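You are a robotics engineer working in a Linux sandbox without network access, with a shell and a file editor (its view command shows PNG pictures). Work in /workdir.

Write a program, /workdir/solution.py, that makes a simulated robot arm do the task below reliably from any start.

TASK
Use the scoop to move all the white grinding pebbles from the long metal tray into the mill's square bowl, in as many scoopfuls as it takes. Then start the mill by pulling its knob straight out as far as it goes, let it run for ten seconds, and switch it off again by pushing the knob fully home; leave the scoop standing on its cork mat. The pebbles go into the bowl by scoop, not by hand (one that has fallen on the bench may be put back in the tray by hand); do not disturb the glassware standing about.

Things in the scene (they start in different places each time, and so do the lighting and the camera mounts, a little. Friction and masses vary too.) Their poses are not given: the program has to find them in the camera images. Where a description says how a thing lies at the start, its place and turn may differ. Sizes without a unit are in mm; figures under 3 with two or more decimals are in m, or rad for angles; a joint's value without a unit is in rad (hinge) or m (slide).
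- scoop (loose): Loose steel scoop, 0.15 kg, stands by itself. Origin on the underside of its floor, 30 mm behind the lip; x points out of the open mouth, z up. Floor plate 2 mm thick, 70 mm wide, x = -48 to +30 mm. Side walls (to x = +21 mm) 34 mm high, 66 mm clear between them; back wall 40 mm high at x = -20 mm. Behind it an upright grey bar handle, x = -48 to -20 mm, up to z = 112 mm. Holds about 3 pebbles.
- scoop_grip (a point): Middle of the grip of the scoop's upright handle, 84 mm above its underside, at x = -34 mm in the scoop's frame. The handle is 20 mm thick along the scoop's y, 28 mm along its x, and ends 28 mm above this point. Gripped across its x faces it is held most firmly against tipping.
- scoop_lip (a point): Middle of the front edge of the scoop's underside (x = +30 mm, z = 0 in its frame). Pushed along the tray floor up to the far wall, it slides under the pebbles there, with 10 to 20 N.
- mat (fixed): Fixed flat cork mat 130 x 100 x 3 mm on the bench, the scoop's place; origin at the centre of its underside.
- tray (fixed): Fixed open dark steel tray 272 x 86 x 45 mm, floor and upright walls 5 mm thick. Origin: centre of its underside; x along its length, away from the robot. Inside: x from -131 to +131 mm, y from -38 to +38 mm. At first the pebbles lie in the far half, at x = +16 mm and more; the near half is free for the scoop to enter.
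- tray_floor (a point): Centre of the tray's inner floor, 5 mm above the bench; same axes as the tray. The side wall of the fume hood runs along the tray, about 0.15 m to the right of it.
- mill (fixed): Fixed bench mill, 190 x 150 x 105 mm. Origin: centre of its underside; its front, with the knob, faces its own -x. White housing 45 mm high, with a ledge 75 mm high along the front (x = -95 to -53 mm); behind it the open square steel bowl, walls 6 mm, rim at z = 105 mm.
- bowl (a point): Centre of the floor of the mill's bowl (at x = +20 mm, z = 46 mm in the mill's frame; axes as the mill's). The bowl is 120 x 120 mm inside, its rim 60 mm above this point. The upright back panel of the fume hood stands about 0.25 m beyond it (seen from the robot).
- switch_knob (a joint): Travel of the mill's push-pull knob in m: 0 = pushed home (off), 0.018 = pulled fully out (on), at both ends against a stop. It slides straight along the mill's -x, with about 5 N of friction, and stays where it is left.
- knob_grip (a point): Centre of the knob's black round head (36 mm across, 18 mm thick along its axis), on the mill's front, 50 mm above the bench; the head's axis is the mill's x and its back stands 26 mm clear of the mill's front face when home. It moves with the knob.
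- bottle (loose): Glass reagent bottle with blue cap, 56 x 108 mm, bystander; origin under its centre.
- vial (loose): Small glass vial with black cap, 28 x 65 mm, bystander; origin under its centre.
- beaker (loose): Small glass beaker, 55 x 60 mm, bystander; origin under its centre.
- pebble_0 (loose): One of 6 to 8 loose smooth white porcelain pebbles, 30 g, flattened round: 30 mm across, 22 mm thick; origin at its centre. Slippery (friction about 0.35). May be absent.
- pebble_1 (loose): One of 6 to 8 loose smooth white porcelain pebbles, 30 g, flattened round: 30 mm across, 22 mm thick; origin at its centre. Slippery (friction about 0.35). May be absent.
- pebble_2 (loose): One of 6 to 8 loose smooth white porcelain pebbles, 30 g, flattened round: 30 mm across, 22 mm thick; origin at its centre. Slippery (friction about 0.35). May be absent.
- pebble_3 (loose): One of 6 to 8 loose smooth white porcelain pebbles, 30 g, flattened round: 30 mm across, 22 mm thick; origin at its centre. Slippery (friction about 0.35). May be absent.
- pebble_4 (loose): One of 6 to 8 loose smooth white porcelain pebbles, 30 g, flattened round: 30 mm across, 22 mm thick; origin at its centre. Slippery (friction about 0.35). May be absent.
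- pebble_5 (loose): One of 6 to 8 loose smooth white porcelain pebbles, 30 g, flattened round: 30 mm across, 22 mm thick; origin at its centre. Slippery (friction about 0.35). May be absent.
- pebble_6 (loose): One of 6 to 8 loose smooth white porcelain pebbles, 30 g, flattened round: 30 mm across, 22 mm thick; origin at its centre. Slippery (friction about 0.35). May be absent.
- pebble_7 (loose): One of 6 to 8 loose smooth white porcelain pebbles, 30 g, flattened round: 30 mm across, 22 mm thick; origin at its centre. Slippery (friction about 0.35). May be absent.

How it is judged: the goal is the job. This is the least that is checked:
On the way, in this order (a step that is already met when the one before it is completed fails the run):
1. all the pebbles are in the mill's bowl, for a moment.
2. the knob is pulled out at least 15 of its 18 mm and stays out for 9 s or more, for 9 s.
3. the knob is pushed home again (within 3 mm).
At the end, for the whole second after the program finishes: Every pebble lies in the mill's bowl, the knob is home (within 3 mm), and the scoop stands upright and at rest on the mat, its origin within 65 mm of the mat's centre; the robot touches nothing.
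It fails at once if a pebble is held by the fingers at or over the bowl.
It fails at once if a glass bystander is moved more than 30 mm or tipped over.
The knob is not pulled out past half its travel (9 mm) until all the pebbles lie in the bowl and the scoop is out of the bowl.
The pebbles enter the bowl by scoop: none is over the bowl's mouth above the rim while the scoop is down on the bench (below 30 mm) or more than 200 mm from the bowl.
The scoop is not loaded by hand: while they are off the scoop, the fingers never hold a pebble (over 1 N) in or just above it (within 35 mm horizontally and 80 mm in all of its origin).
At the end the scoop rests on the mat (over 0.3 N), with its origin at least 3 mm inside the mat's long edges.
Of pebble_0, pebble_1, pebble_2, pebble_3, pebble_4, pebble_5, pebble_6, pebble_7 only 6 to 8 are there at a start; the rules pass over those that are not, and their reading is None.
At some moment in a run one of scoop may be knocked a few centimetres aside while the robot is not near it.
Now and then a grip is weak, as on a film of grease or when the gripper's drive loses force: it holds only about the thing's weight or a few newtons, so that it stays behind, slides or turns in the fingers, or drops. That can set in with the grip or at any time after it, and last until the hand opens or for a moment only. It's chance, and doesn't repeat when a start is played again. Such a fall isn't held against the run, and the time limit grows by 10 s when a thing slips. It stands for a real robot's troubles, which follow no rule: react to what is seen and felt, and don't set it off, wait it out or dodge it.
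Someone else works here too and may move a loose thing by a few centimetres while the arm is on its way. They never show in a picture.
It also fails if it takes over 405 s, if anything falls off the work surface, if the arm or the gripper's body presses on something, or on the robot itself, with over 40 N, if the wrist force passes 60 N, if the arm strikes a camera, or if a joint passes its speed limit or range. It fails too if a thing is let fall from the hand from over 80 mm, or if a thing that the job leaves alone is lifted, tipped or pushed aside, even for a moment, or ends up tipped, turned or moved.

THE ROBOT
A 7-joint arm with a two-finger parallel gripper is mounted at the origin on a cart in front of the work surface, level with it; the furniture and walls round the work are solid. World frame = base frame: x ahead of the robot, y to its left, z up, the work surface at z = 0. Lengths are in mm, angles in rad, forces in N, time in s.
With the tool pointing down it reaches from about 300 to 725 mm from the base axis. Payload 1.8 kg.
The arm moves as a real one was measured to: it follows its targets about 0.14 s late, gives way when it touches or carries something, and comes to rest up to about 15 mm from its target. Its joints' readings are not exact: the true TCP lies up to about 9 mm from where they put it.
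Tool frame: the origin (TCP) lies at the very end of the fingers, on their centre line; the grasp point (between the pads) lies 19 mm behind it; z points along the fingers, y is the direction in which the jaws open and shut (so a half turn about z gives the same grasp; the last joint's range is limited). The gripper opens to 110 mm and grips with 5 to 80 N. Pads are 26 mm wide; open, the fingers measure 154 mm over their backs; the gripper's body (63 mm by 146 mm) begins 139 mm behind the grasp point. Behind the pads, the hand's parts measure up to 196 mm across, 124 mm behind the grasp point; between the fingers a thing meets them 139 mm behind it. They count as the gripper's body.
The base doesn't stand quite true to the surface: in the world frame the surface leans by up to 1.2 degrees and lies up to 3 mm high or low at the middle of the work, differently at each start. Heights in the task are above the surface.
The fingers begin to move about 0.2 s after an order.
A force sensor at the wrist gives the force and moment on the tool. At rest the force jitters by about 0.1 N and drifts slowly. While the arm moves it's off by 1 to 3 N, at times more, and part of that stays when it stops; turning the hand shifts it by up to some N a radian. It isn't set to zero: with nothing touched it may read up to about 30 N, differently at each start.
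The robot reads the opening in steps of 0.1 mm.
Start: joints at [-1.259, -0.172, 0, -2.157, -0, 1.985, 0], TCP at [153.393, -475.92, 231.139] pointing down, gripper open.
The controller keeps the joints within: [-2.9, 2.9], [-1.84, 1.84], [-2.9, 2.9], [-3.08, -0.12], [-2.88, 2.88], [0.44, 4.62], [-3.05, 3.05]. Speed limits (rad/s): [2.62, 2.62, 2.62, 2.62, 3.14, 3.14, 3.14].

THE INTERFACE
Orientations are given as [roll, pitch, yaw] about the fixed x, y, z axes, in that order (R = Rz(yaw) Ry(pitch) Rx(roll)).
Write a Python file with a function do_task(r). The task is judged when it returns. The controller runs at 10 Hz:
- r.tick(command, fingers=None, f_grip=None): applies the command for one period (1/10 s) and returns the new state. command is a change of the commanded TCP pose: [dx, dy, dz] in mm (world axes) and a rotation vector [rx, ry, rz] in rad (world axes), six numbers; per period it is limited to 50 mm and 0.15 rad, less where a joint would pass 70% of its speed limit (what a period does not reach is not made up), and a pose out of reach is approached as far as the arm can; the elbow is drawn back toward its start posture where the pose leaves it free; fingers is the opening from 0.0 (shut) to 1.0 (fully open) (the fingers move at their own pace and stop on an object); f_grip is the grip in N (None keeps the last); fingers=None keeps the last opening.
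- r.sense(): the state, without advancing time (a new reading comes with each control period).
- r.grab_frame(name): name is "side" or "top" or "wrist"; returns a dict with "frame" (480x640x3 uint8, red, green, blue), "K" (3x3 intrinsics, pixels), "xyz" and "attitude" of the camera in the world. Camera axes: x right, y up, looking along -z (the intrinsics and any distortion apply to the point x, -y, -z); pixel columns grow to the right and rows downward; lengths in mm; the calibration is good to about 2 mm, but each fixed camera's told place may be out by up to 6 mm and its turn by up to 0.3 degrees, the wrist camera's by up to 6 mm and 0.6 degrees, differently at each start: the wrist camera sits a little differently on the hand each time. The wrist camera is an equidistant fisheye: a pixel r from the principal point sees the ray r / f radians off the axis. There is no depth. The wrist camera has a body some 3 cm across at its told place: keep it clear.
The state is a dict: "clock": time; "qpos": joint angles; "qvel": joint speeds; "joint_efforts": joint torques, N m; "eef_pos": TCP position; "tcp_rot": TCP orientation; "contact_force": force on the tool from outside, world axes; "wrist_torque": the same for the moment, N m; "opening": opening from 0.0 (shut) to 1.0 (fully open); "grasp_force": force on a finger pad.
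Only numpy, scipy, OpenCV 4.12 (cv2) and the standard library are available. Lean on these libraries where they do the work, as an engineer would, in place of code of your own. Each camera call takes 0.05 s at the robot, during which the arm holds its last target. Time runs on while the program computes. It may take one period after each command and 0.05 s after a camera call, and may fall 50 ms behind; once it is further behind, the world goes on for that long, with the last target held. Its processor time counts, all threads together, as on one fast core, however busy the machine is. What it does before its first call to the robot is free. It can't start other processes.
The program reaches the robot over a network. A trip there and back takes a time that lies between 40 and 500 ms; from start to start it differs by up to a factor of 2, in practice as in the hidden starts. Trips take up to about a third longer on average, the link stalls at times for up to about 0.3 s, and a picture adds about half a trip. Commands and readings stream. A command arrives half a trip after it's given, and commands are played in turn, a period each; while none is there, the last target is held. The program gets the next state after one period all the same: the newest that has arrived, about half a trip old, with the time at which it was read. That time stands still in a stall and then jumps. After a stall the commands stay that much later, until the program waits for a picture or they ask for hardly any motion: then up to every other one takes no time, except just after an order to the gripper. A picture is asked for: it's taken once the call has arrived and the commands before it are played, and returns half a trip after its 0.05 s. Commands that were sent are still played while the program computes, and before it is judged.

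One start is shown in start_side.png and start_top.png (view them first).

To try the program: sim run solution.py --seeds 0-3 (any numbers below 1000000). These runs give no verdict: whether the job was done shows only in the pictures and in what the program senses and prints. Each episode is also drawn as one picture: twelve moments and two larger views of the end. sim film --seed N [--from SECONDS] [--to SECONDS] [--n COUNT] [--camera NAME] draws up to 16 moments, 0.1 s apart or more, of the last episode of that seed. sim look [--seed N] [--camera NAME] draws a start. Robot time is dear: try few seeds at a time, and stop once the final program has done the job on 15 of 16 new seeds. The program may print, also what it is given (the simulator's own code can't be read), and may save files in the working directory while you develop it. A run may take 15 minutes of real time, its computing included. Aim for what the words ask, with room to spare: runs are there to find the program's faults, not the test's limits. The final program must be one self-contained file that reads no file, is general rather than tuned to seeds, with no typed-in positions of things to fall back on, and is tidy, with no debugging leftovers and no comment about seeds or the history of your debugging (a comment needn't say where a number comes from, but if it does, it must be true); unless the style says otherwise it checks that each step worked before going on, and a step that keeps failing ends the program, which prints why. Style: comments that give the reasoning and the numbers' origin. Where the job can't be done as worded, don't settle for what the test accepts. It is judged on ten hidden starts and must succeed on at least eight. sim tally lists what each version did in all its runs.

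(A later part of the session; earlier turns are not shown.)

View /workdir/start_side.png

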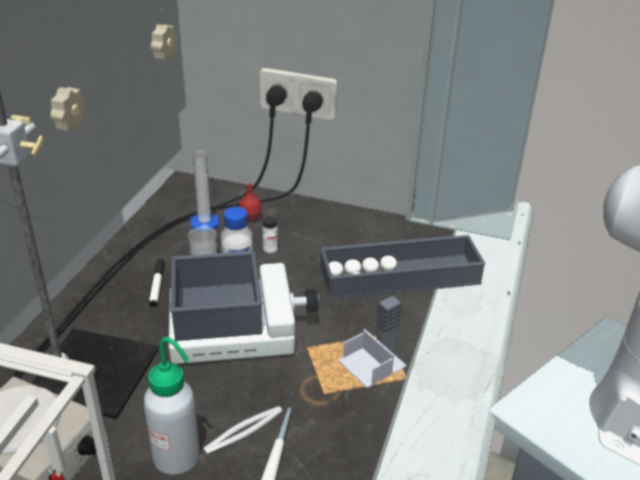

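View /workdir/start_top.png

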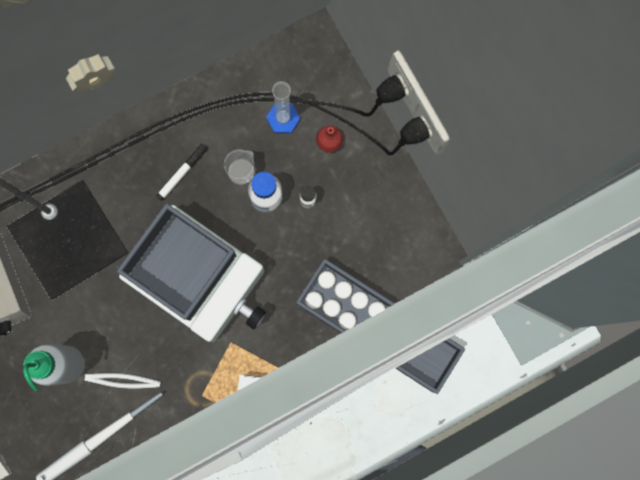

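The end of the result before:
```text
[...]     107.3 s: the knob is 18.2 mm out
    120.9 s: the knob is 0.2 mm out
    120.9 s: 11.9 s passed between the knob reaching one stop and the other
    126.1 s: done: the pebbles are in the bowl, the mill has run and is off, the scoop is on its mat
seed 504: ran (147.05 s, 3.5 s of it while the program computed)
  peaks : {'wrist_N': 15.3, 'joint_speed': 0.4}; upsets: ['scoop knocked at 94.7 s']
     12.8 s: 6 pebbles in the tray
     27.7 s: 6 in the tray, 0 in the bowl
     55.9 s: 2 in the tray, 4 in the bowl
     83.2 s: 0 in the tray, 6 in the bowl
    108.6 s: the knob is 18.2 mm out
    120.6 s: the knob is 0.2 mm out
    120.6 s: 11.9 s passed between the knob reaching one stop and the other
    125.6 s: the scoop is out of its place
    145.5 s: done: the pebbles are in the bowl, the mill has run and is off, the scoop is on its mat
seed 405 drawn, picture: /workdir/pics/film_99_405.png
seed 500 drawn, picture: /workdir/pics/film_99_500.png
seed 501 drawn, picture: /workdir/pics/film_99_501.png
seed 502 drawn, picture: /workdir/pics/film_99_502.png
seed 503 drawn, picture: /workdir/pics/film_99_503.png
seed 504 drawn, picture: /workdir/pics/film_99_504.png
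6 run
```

```bash
cd /workdir; sim run solution.py --seeds 505-510 > /tmp/y2.txt 2>&1; grep -v -e printed  /tmp/y2.txt | sed 's/(forces.*limit)//'
```

```text
seed 505: ran (168.81 s, 3.42 s of it while the program computed)
  peaks : {'wrist_N': 16.5, 'joint_speed': 0.45}; upsets: ['scoop knocked at 110.9 s']
     13.9 s: 6 pebbles in the tray
     33.9 s: 6 in the tray, 0 in the bowl
     66.1 s: 4 in the tray, 2 in the bowl
     97.2 s: 0 in the tray, 6 in the bowl
    126.2 s: the knob is 18.2 mm out
    138.4 s: the knob is 0.0 mm out
    138.4 s: 12.2 s passed between the knob reaching one stop and the other
    144.7 s: the scoop is out of its place
    154.9 s: the grip on the scoop gave way
    167.2 s: done: the pebbles are in the bowl, the mill has run and is off, the scoop is on its mat
seed 506: ran (168.34 s, 3.17 s of it while the program computed)
  peaks : {'wrist_N': 15.96, 'joint_speed': 0.39}; upsets: ['scoop knocked at 14.8 s']
     13.5 s: 8 pebbles in the tray
     28.8 s: 8 in the tray, 0 in the bowl
     58.0 s: 5 in the tray, 3 in the bowl
     91.8 s: 3 in the tray, 5 in the bowl
    121.4 s: 0 in the tray, 8 in the bowl
    148.4 s: the knob is 18.2 mm out
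    161.1 s: the knob is 0.0 mm out
    161.1 s: 11.9 s passed between the knob reaching one stop and the other
    166.8 s: done: the pebbles are in the bowl, the mill has run and is off, the scoop is on its mat
seed 507: ran (164.5 s, 3.45 s of it while the program computed)
  peaks : {'wrist_N': 15.67, 'joint_speed': 0.39}; upsets: ['scoop knocked at 108.0 s']
     13.5 s: 6 pebbles in the tray
     30.3 s: 6 in the tray, 0 in the bowl
     64.0 s: 2 in the tray, 4 in the bowl
     95.2 s: 0 in the tray, 6 in the bowl
    123.3 s: the knob is 18.0 mm out
    135.2 s: the knob is 0.0 mm out
    135.2 s: 11.9 s passed between the knob reaching one stop and the other
    141.1 s: the scoop is out of its place
    162.9 s: done: the pebbles are in the bowl, the mill has run and is off, the scoop is on its mat
seed 508: ran (161.22 s, 3.17 s of it while the program computed)
  peaks : {'wrist_N': 15.1, 'joint_speed': 0.37}
     12.5 s: 8 pebbles in the tray
     28.2 s: 8 in the tray, 0 in the bowl
     56.5 s: 6 in the tray, 2 in the bowl
     87.3 s: 2 in the tray, 6 in the bowl
    116.3 s: 0 in the tray, 8 in the bowl
    142.3 s: the knob is 18.0 mm out
    154.2 s: the knob is 0.0 mm out
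    154.2 s: 11.9 s passed between the knob reaching one stop and the other
    159.7 s: done: the pebbles are in the bowl, the mill has run and is off, the scoop is on its mat
seed 509: ran (184.02 s, 3.33 s of it while the program computed)
  peaks : {'wrist_N': 15.98, 'joint_speed': 0.44}; upsets: ['scoop knocked at 130.5 s']
     12.6 s: 8 pebbles in the tray
     29.5 s: 8 in the tray, 0 in the bowl
     61.4 s: 6 in the tray, 2 in the bowl
     90.2 s: 2 in the tray, 6 in the bowl
    118.7 s: 0 in the tray, 8 in the bowl
    145.0 s: the knob is 18.0 mm out
    156.8 s: the knob is -0.2 mm out
    156.8 s: 11.8 s passed between the knob reaching one stop and the other
    162.3 s: the scoop is out of its place
    182.5 s: done: the pebbles are in the bowl, the mill has run and is off, the scoop is on its mat
seed 510: ran (192.59 s, 3.29 s of it while the program computed)
  peaks : {'wrist_N': 15.64, 'joint_speed': 0.4}; upsets: ['scoop knocked at 136.7 s']
     12.8 s: 8 pebbles in the tray
     29.2 s: 8 in the tray, 0 in the bowl
     62.6 s: 6 in the tray, 2 in the bowl
     94.1 s: 2 in the tray, 6 in the bowl
    124.6 s: 0 in the tray, 8 in the bowl
    151.8 s: the knob is 18.2 mm out
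    163.8 s: the knob is 0.0 mm out
    163.8 s: 13.4 s passed between the knob reaching one stop and the other
    169.7 s: the scoop is out of its place
    191.1 s: done: the pebbles are in the bowl, the mill has run and is off, the scoop is on its mat
seed 505 drawn, picture: /workdir/pics/film_105_505.png
seed 506 drawn, picture: /workdir/pics/film_105_506.png
seed 507 drawn, picture: /workdir/pics/film_105_507.png
seed 508 drawn, picture: /workdir/pics/film_105_508.png
seed 509 drawn, picture: /workdir/pics/film_105_509.png
seed 510 drawn, picture: /workdir/pics/film_105_510.png
6 run
```

```bash
cd /workdir; sim run solution.py --seeds 511-515 > /tmp/y3.txt 2>&1; grep -v -e printed  /tmp/y3.txt | sed 's/(forces.*limit)//'; python3 - <<'E'
import cv2,glob,numpy as np
ims=[]
for s in range(500,516):
    a=cv2.imread(glob.glob('pics/film_*_%d.png'%s)[-1]);b=a[690:1000,0:480].copy();c=a[750:1060,690:1000]
    im=np.hstack([b,c]);cv2.putText(im,str(s),(5,25),0,.9,(0,255,255),2);ims.append(im)
for k in (0,1): cv2.imwrite('/tmp/end%d.png'%k,np.vstack([np.hstack(ims[8*k+i:8*k+i+2]) for i in range(0,8,2)]))
E
sim tally | tail -14; md5sum solution.py
```

View /tmp/end0.png

View /tmp/end1.png

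```text
seed 511: ran (171.88 s, 3.18 s of it while the program computed)
  peaks : {'wrist_N': 15.94, 'joint_speed': 0.44}
     13.2 s: 8 pebbles in the tray
     31.8 s: 8 in the tray, 0 in the bowl
     65.4 s: 6 in the tray, 2 in the bowl
     95.0 s: 2 in the tray, 6 in the bowl
    123.9 s: 0 in the tray, 8 in the bowl
    152.0 s: the knob is 18.0 mm out
    164.1 s: the knob is 0.0 mm out
    164.1 s: 13.3 s passed between the knob reaching one stop and the other
    170.3 s: done: the pebbles are in the bowl, the mill has run and is off, the scoop is on its mat
seed 512: ran (178.18 s, 3.37 s of it while the program computed)
  peaks : {'wrist_N': 15.95, 'joint_speed': 0.37}; upsets: ['scoop knocked at 125.1 s']
     12.8 s: 6 pebbles in the tray
     27.8 s: 6 in the tray, 0 in the bowl
     56.6 s: 5 in the tray, 1 in the bowl
     84.7 s: 2 in the tray, 4 in the bowl
    112.7 s: 0 in the tray, 6 in the bowl
    139.6 s: the knob is 18.0 mm out
    151.6 s: the knob is -0.2 mm out
    151.6 s: 11.8 s passed between the knob reaching one stop and the other
    156.7 s: the scoop is out of its place
    176.7 s: done: the pebbles are in the bowl, the mill has run and is off, the scoop is on its mat
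seed 513: ran (138.32 s, 3.4 s of it while the program computed)
  peaks : {'wrist_N': 16.56, 'joint_speed': 0.39}
     13.8 s: 8 pebbles in the tray
     29.3 s: 8 in the tray, 0 in the bowl
     59.2 s: 4 in the tray, 4 in the bowl
     89.4 s: 0 in the tray, 8 in the bowl
    118.6 s: the knob is 18.0 mm out
    130.8 s: the knob is 0.0 mm out
    130.8 s: 13.5 s passed between the knob reaching one stop and the other
    136.7 s: done: the pebbles are in the bowl, the mill has run and is off, the scoop is on its mat
seed 514: ran (232.87 s, 3.32 s of it while the program computed)
  peaks : {'wrist_N': 23.66, 'joint_speed': 0.4}
     13.1 s: 7 pebbles in the tray
     27.1 s: 7 in the tray, 0 in the bowl
     56.0 s: 7 in the tray, 0 in the bowl
     98.1 s: 3 in the tray, 4 in the bowl
    142.4 s: 3 in the tray, 4 in the bowl
    186.8 s: 0 in the tray, 7 in the bowl
    213.9 s: the knob is 18.0 mm out
    225.9 s: the knob is 0.0 mm out
    225.9 s: 11.9 s passed between the knob reaching one stop and the other
    231.3 s: done: the pebbles are in the bowl, the mill has run and is off, the scoop is on its mat
seed 515: ran (186.47 s, 3.27 s of it while the program computed)
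  peaks : {'wrist_N': 15.84, 'joint_speed': 0.45}; upsets: ['scoop knocked at 129.2 s']
     13.8 s: 8 pebbles in the tray
     31.0 s: 8 in the tray, 0 in the bowl
     60.1 s: 5 in the tray, 3 in the bowl
     88.0 s: 2 in the tray, 6 in the bowl
    117.5 s: 0 in the tray, 8 in the bowl
    144.5 s: the knob is 18.0 mm out
    157.6 s: the knob is 0.0 mm out
    157.6 s: 12.0 s passed between the knob reaching one stop and the other
    163.2 s: the scoop is out of its place
    184.9 s: done: the pebbles are in the bowl, the mill has run and is off, the scoop is on its mat
seed 511 drawn, picture: /workdir/pics/film_110_511.png
seed 512 drawn, picture: /workdir/pics/film_110_512.png
seed 513 drawn, picture: /workdir/pics/film_110_513.png
seed 514 drawn, picture: /workdir/pics/film_110_514.png
seed 515 drawn, picture: /workdir/pics/film_110_515.png
5 run
versions 1-14: 55 runs
version 15, dev/fault_32.py: 1 runs, on seeds 32; peak wrist force 13 N, highest fall 39 mm, largest shift of a thing to be left alone 212 mm
version 16, dev/fault_33.py: 1 runs, on seeds 33; peak wrist force 17 N, highest fall 84 mm, largest shift of a thing to be left alone 0 mm
version 17, dev/fault_32.py: 1 runs, on seeds 32; peak wrist force 17 N, highest fall 48 mm, largest shift of a thing to be left alone 72 mm
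version 18, dev/fault_34.py: 1 runs, on seeds 34; peak wrist force 24 N, highest fall 50 mm, largest shift of a thing to be left alone 9 mm
version 19, solution.py: 4 runs, on seeds 100-103; peak wrist force 17 N, highest fall 55 mm, largest shift of a thing to be left alone 0 mm
version 20, solution.py: 10 runs, on seeds 200-209; peak wrist force 17 N, highest fall 64 mm, largest shift of a thing to be left alone 0 mm
version 21, dev/run.py: 1 runs, on seeds 206; peak wrist force 15 N, highest fall 54 mm, largest shift of a thing to be left alone 0 mm
version 22, solution.py: 5 runs, on seeds 300-304; peak wrist force 21 N, highest fall 58 mm, largest shift of a thing to be left alone 0 mm
version 23, dev/run_heap.py: 2 runs, on seeds 202,303; peak wrist force 7 N, highest fall 47 mm, largest shift of a thing to be left alone 0 mm
version 24, solution.py: 11 runs, on seeds 400-410; peak wrist force 17 N, highest fall 58 mm, largest shift of a thing to be left alone 0 mm
version 25, dev/run.py: 1 runs, on seeds 405; peak wrist force 1 N, highest fall 0 mm, largest shift of a thing to be left alone 0 mm
version 26, solution.py as it stands: 17 runs, on seeds 405,500-515; peak wrist force 24 N, highest fall 60 mm, largest shift of a thing to be left alone 0 mm
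9cb1b3ba67e51e998b8eec4c7af4ab25  solution.py
```

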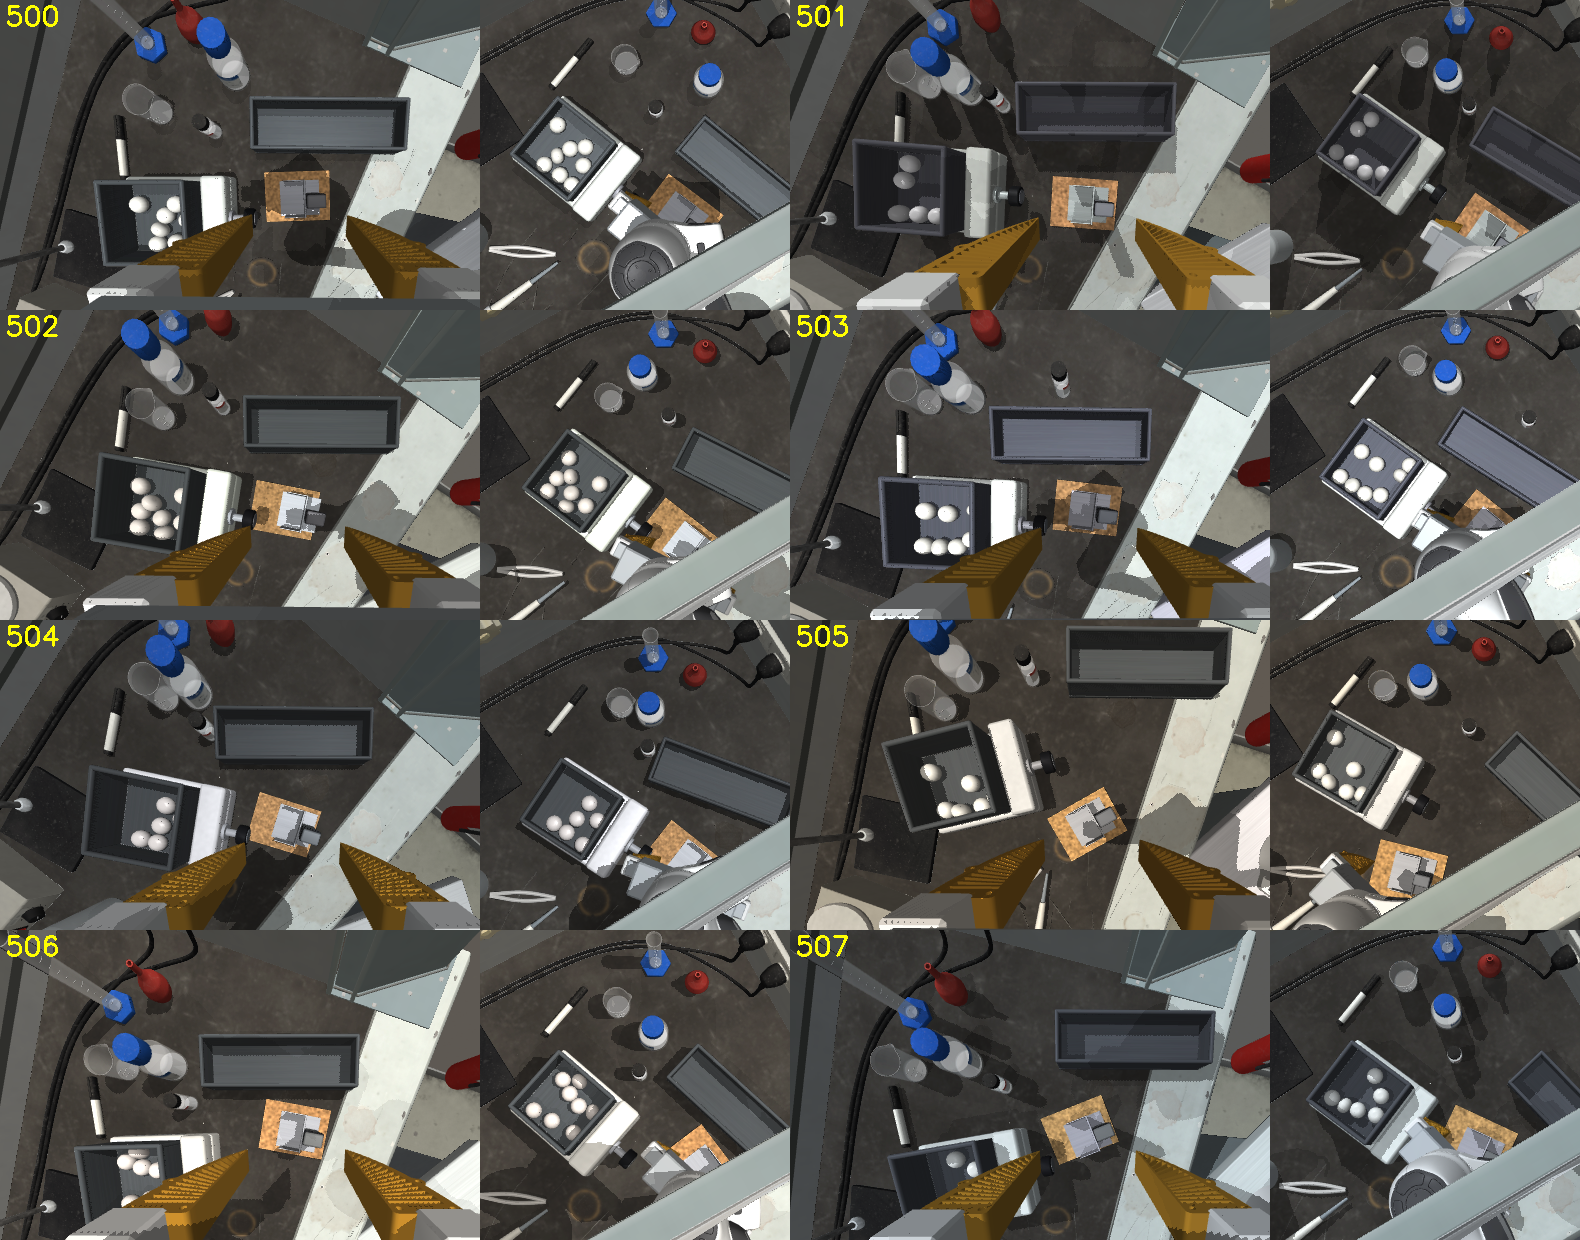

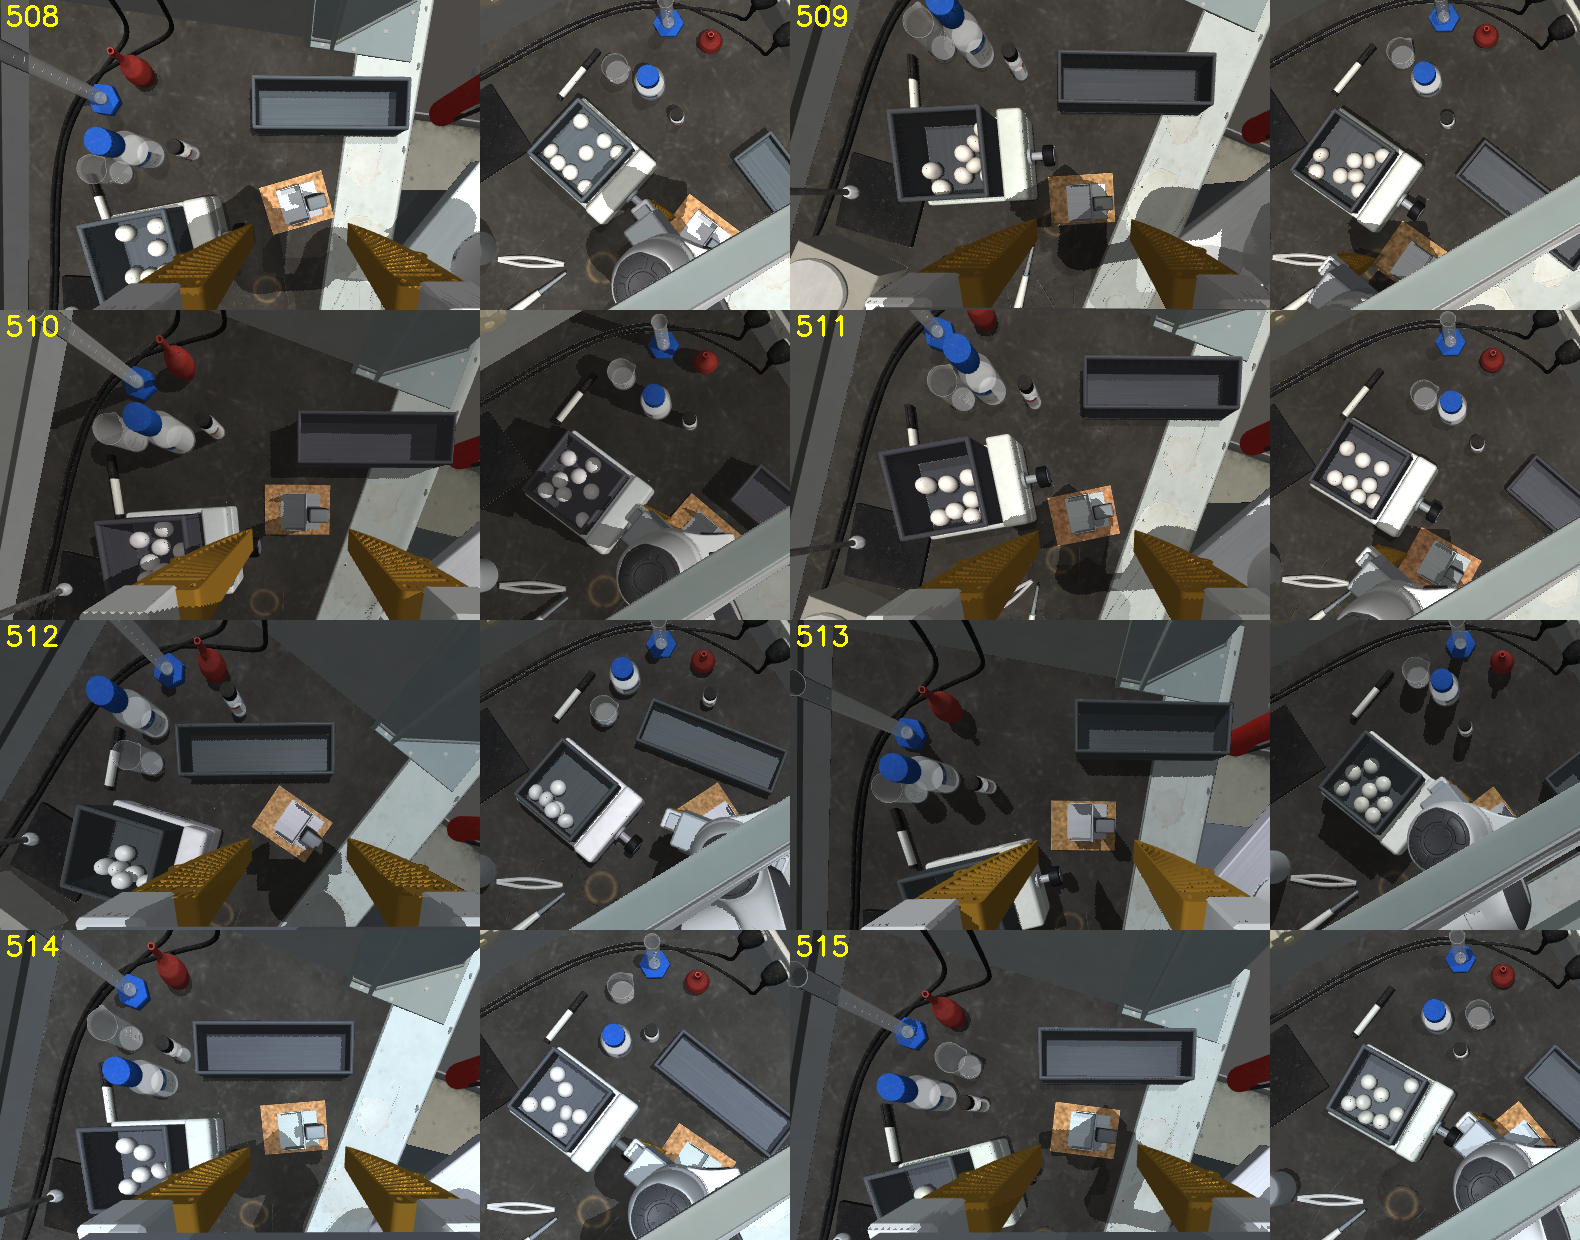

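```bash
cd /workdir; sim film --seed 32 --from 53 --to 86 --n 12 --camera top; sim film --seed 32 --from 53.4 --to 55.6 --n 12 --camera top; ls -t pics | head -2; python3 - <<'E'
import cv2,glob,os,numpy as np
f=sorted(glob.glob('pics/part_*_32.png'),key=os.path.getmtime)[-2:]
cv2.imwrite('/tmp/o.png',cv2.resize(np.vstack([cv2.imread(x) for x in f[::-1]]),None,fx=1.4,fy=1.4))
E
grep -n -i -e seed -e debug -e 'open(' -e DEV solution.py; wc -l solution.py
```

View /tmp/o.png

```text
picture: /workdir/pics/part_6_32.png
picture: /workdir/pics/part_7_32.png
part_7_32.png
part_6_32.png
1203 solution.py
```

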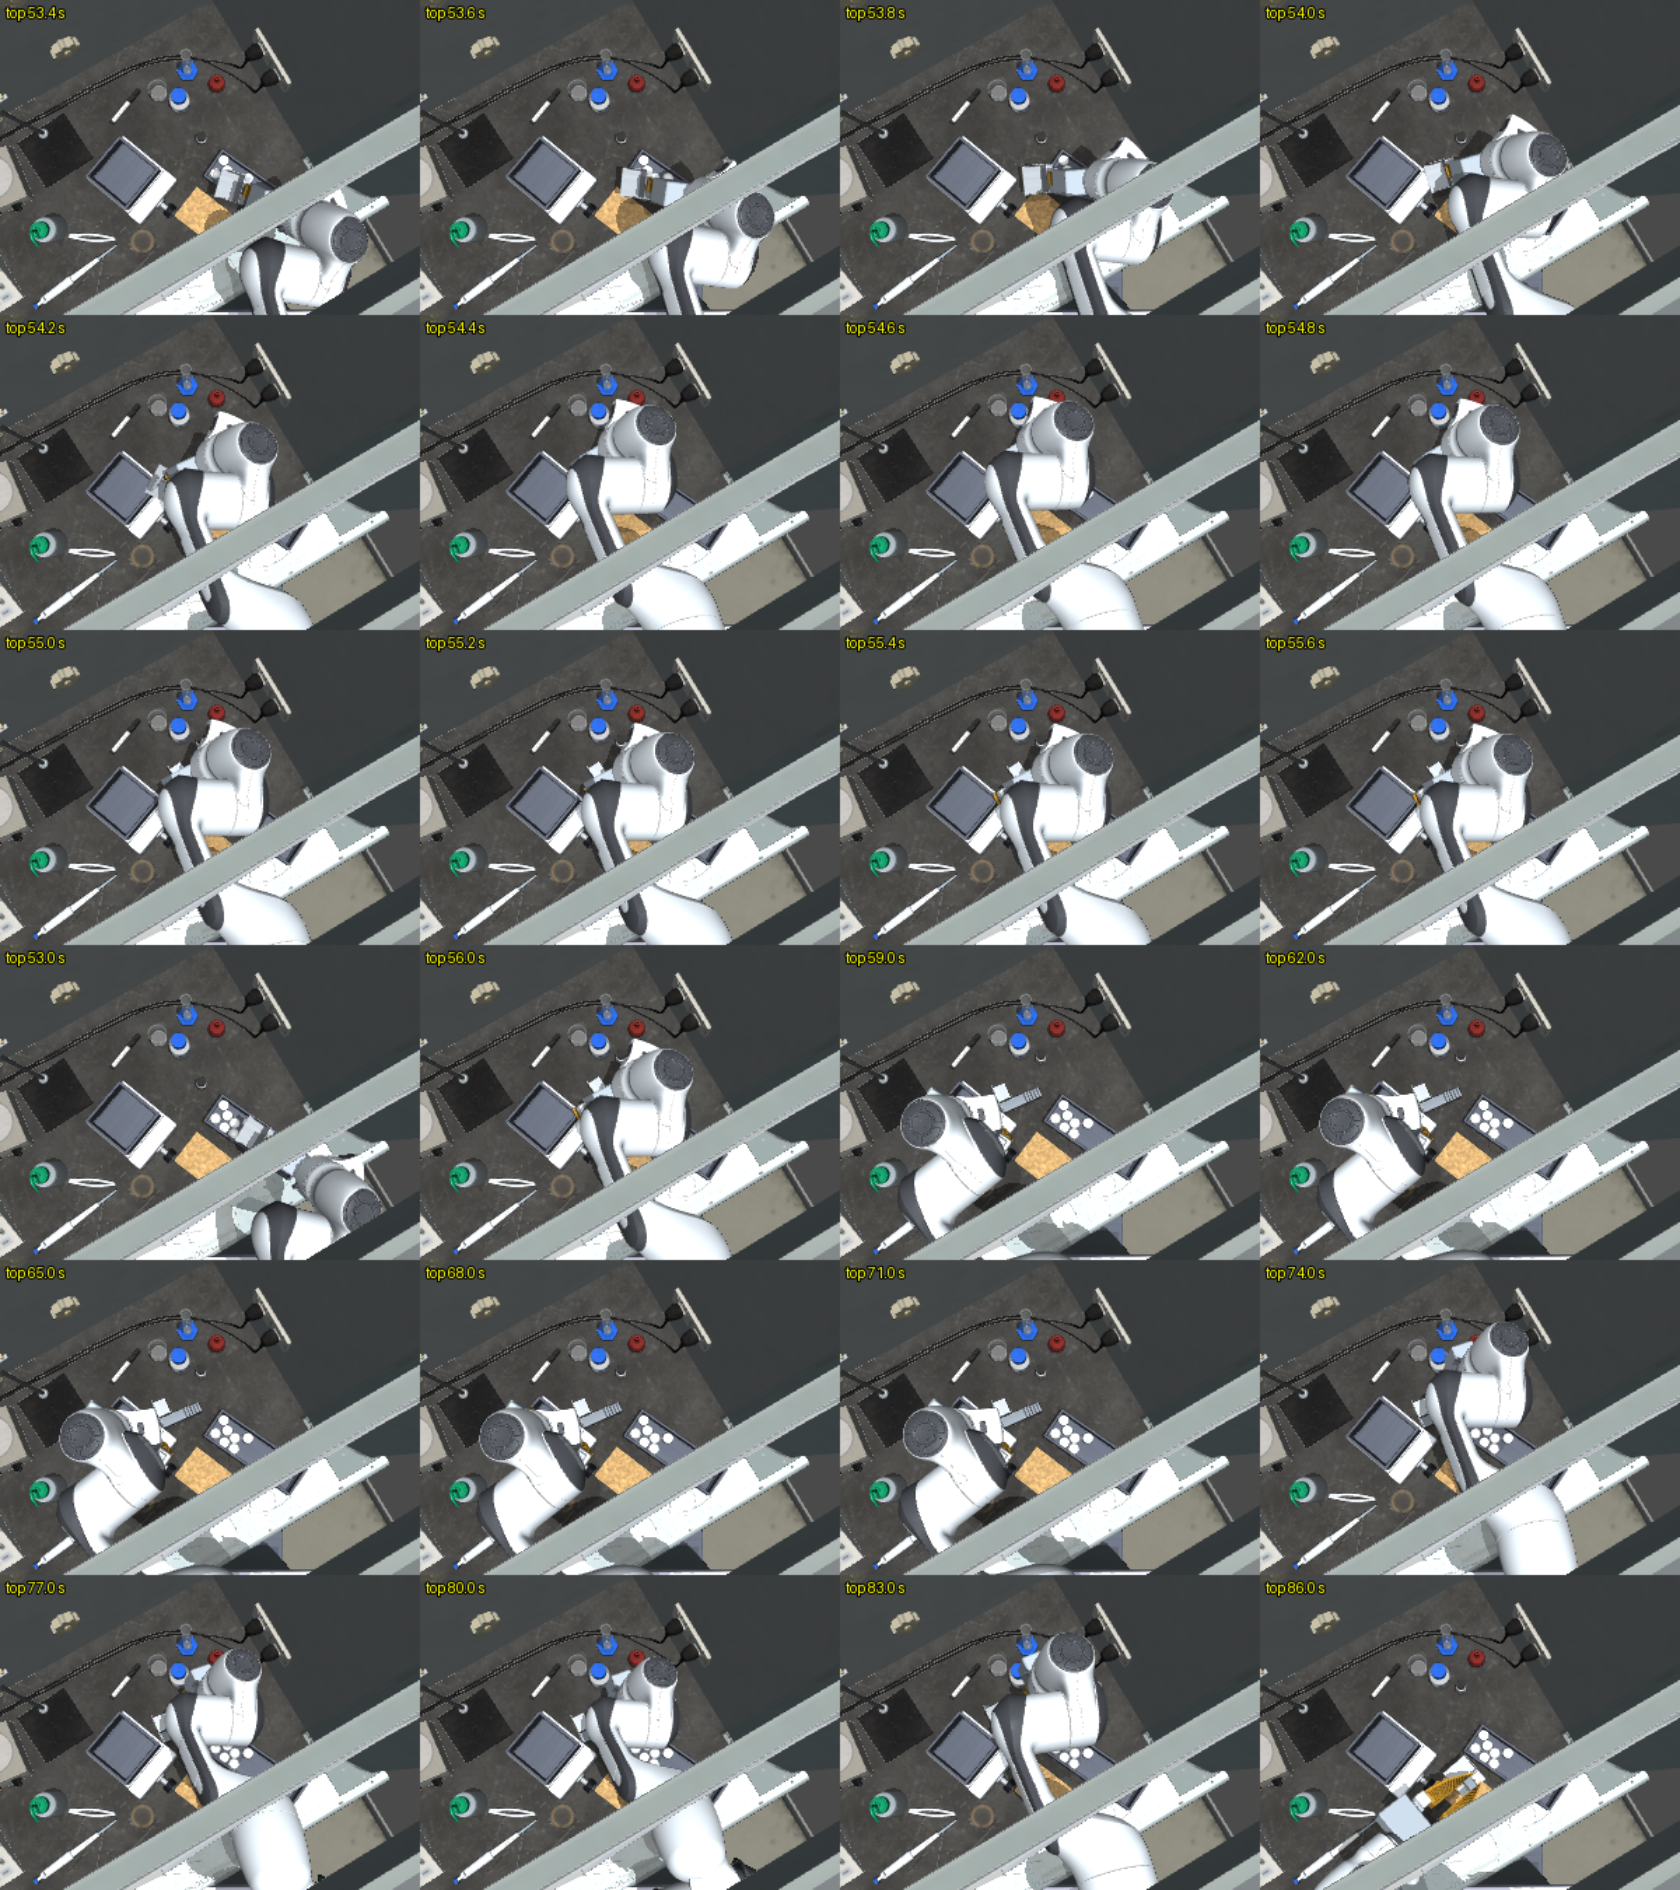

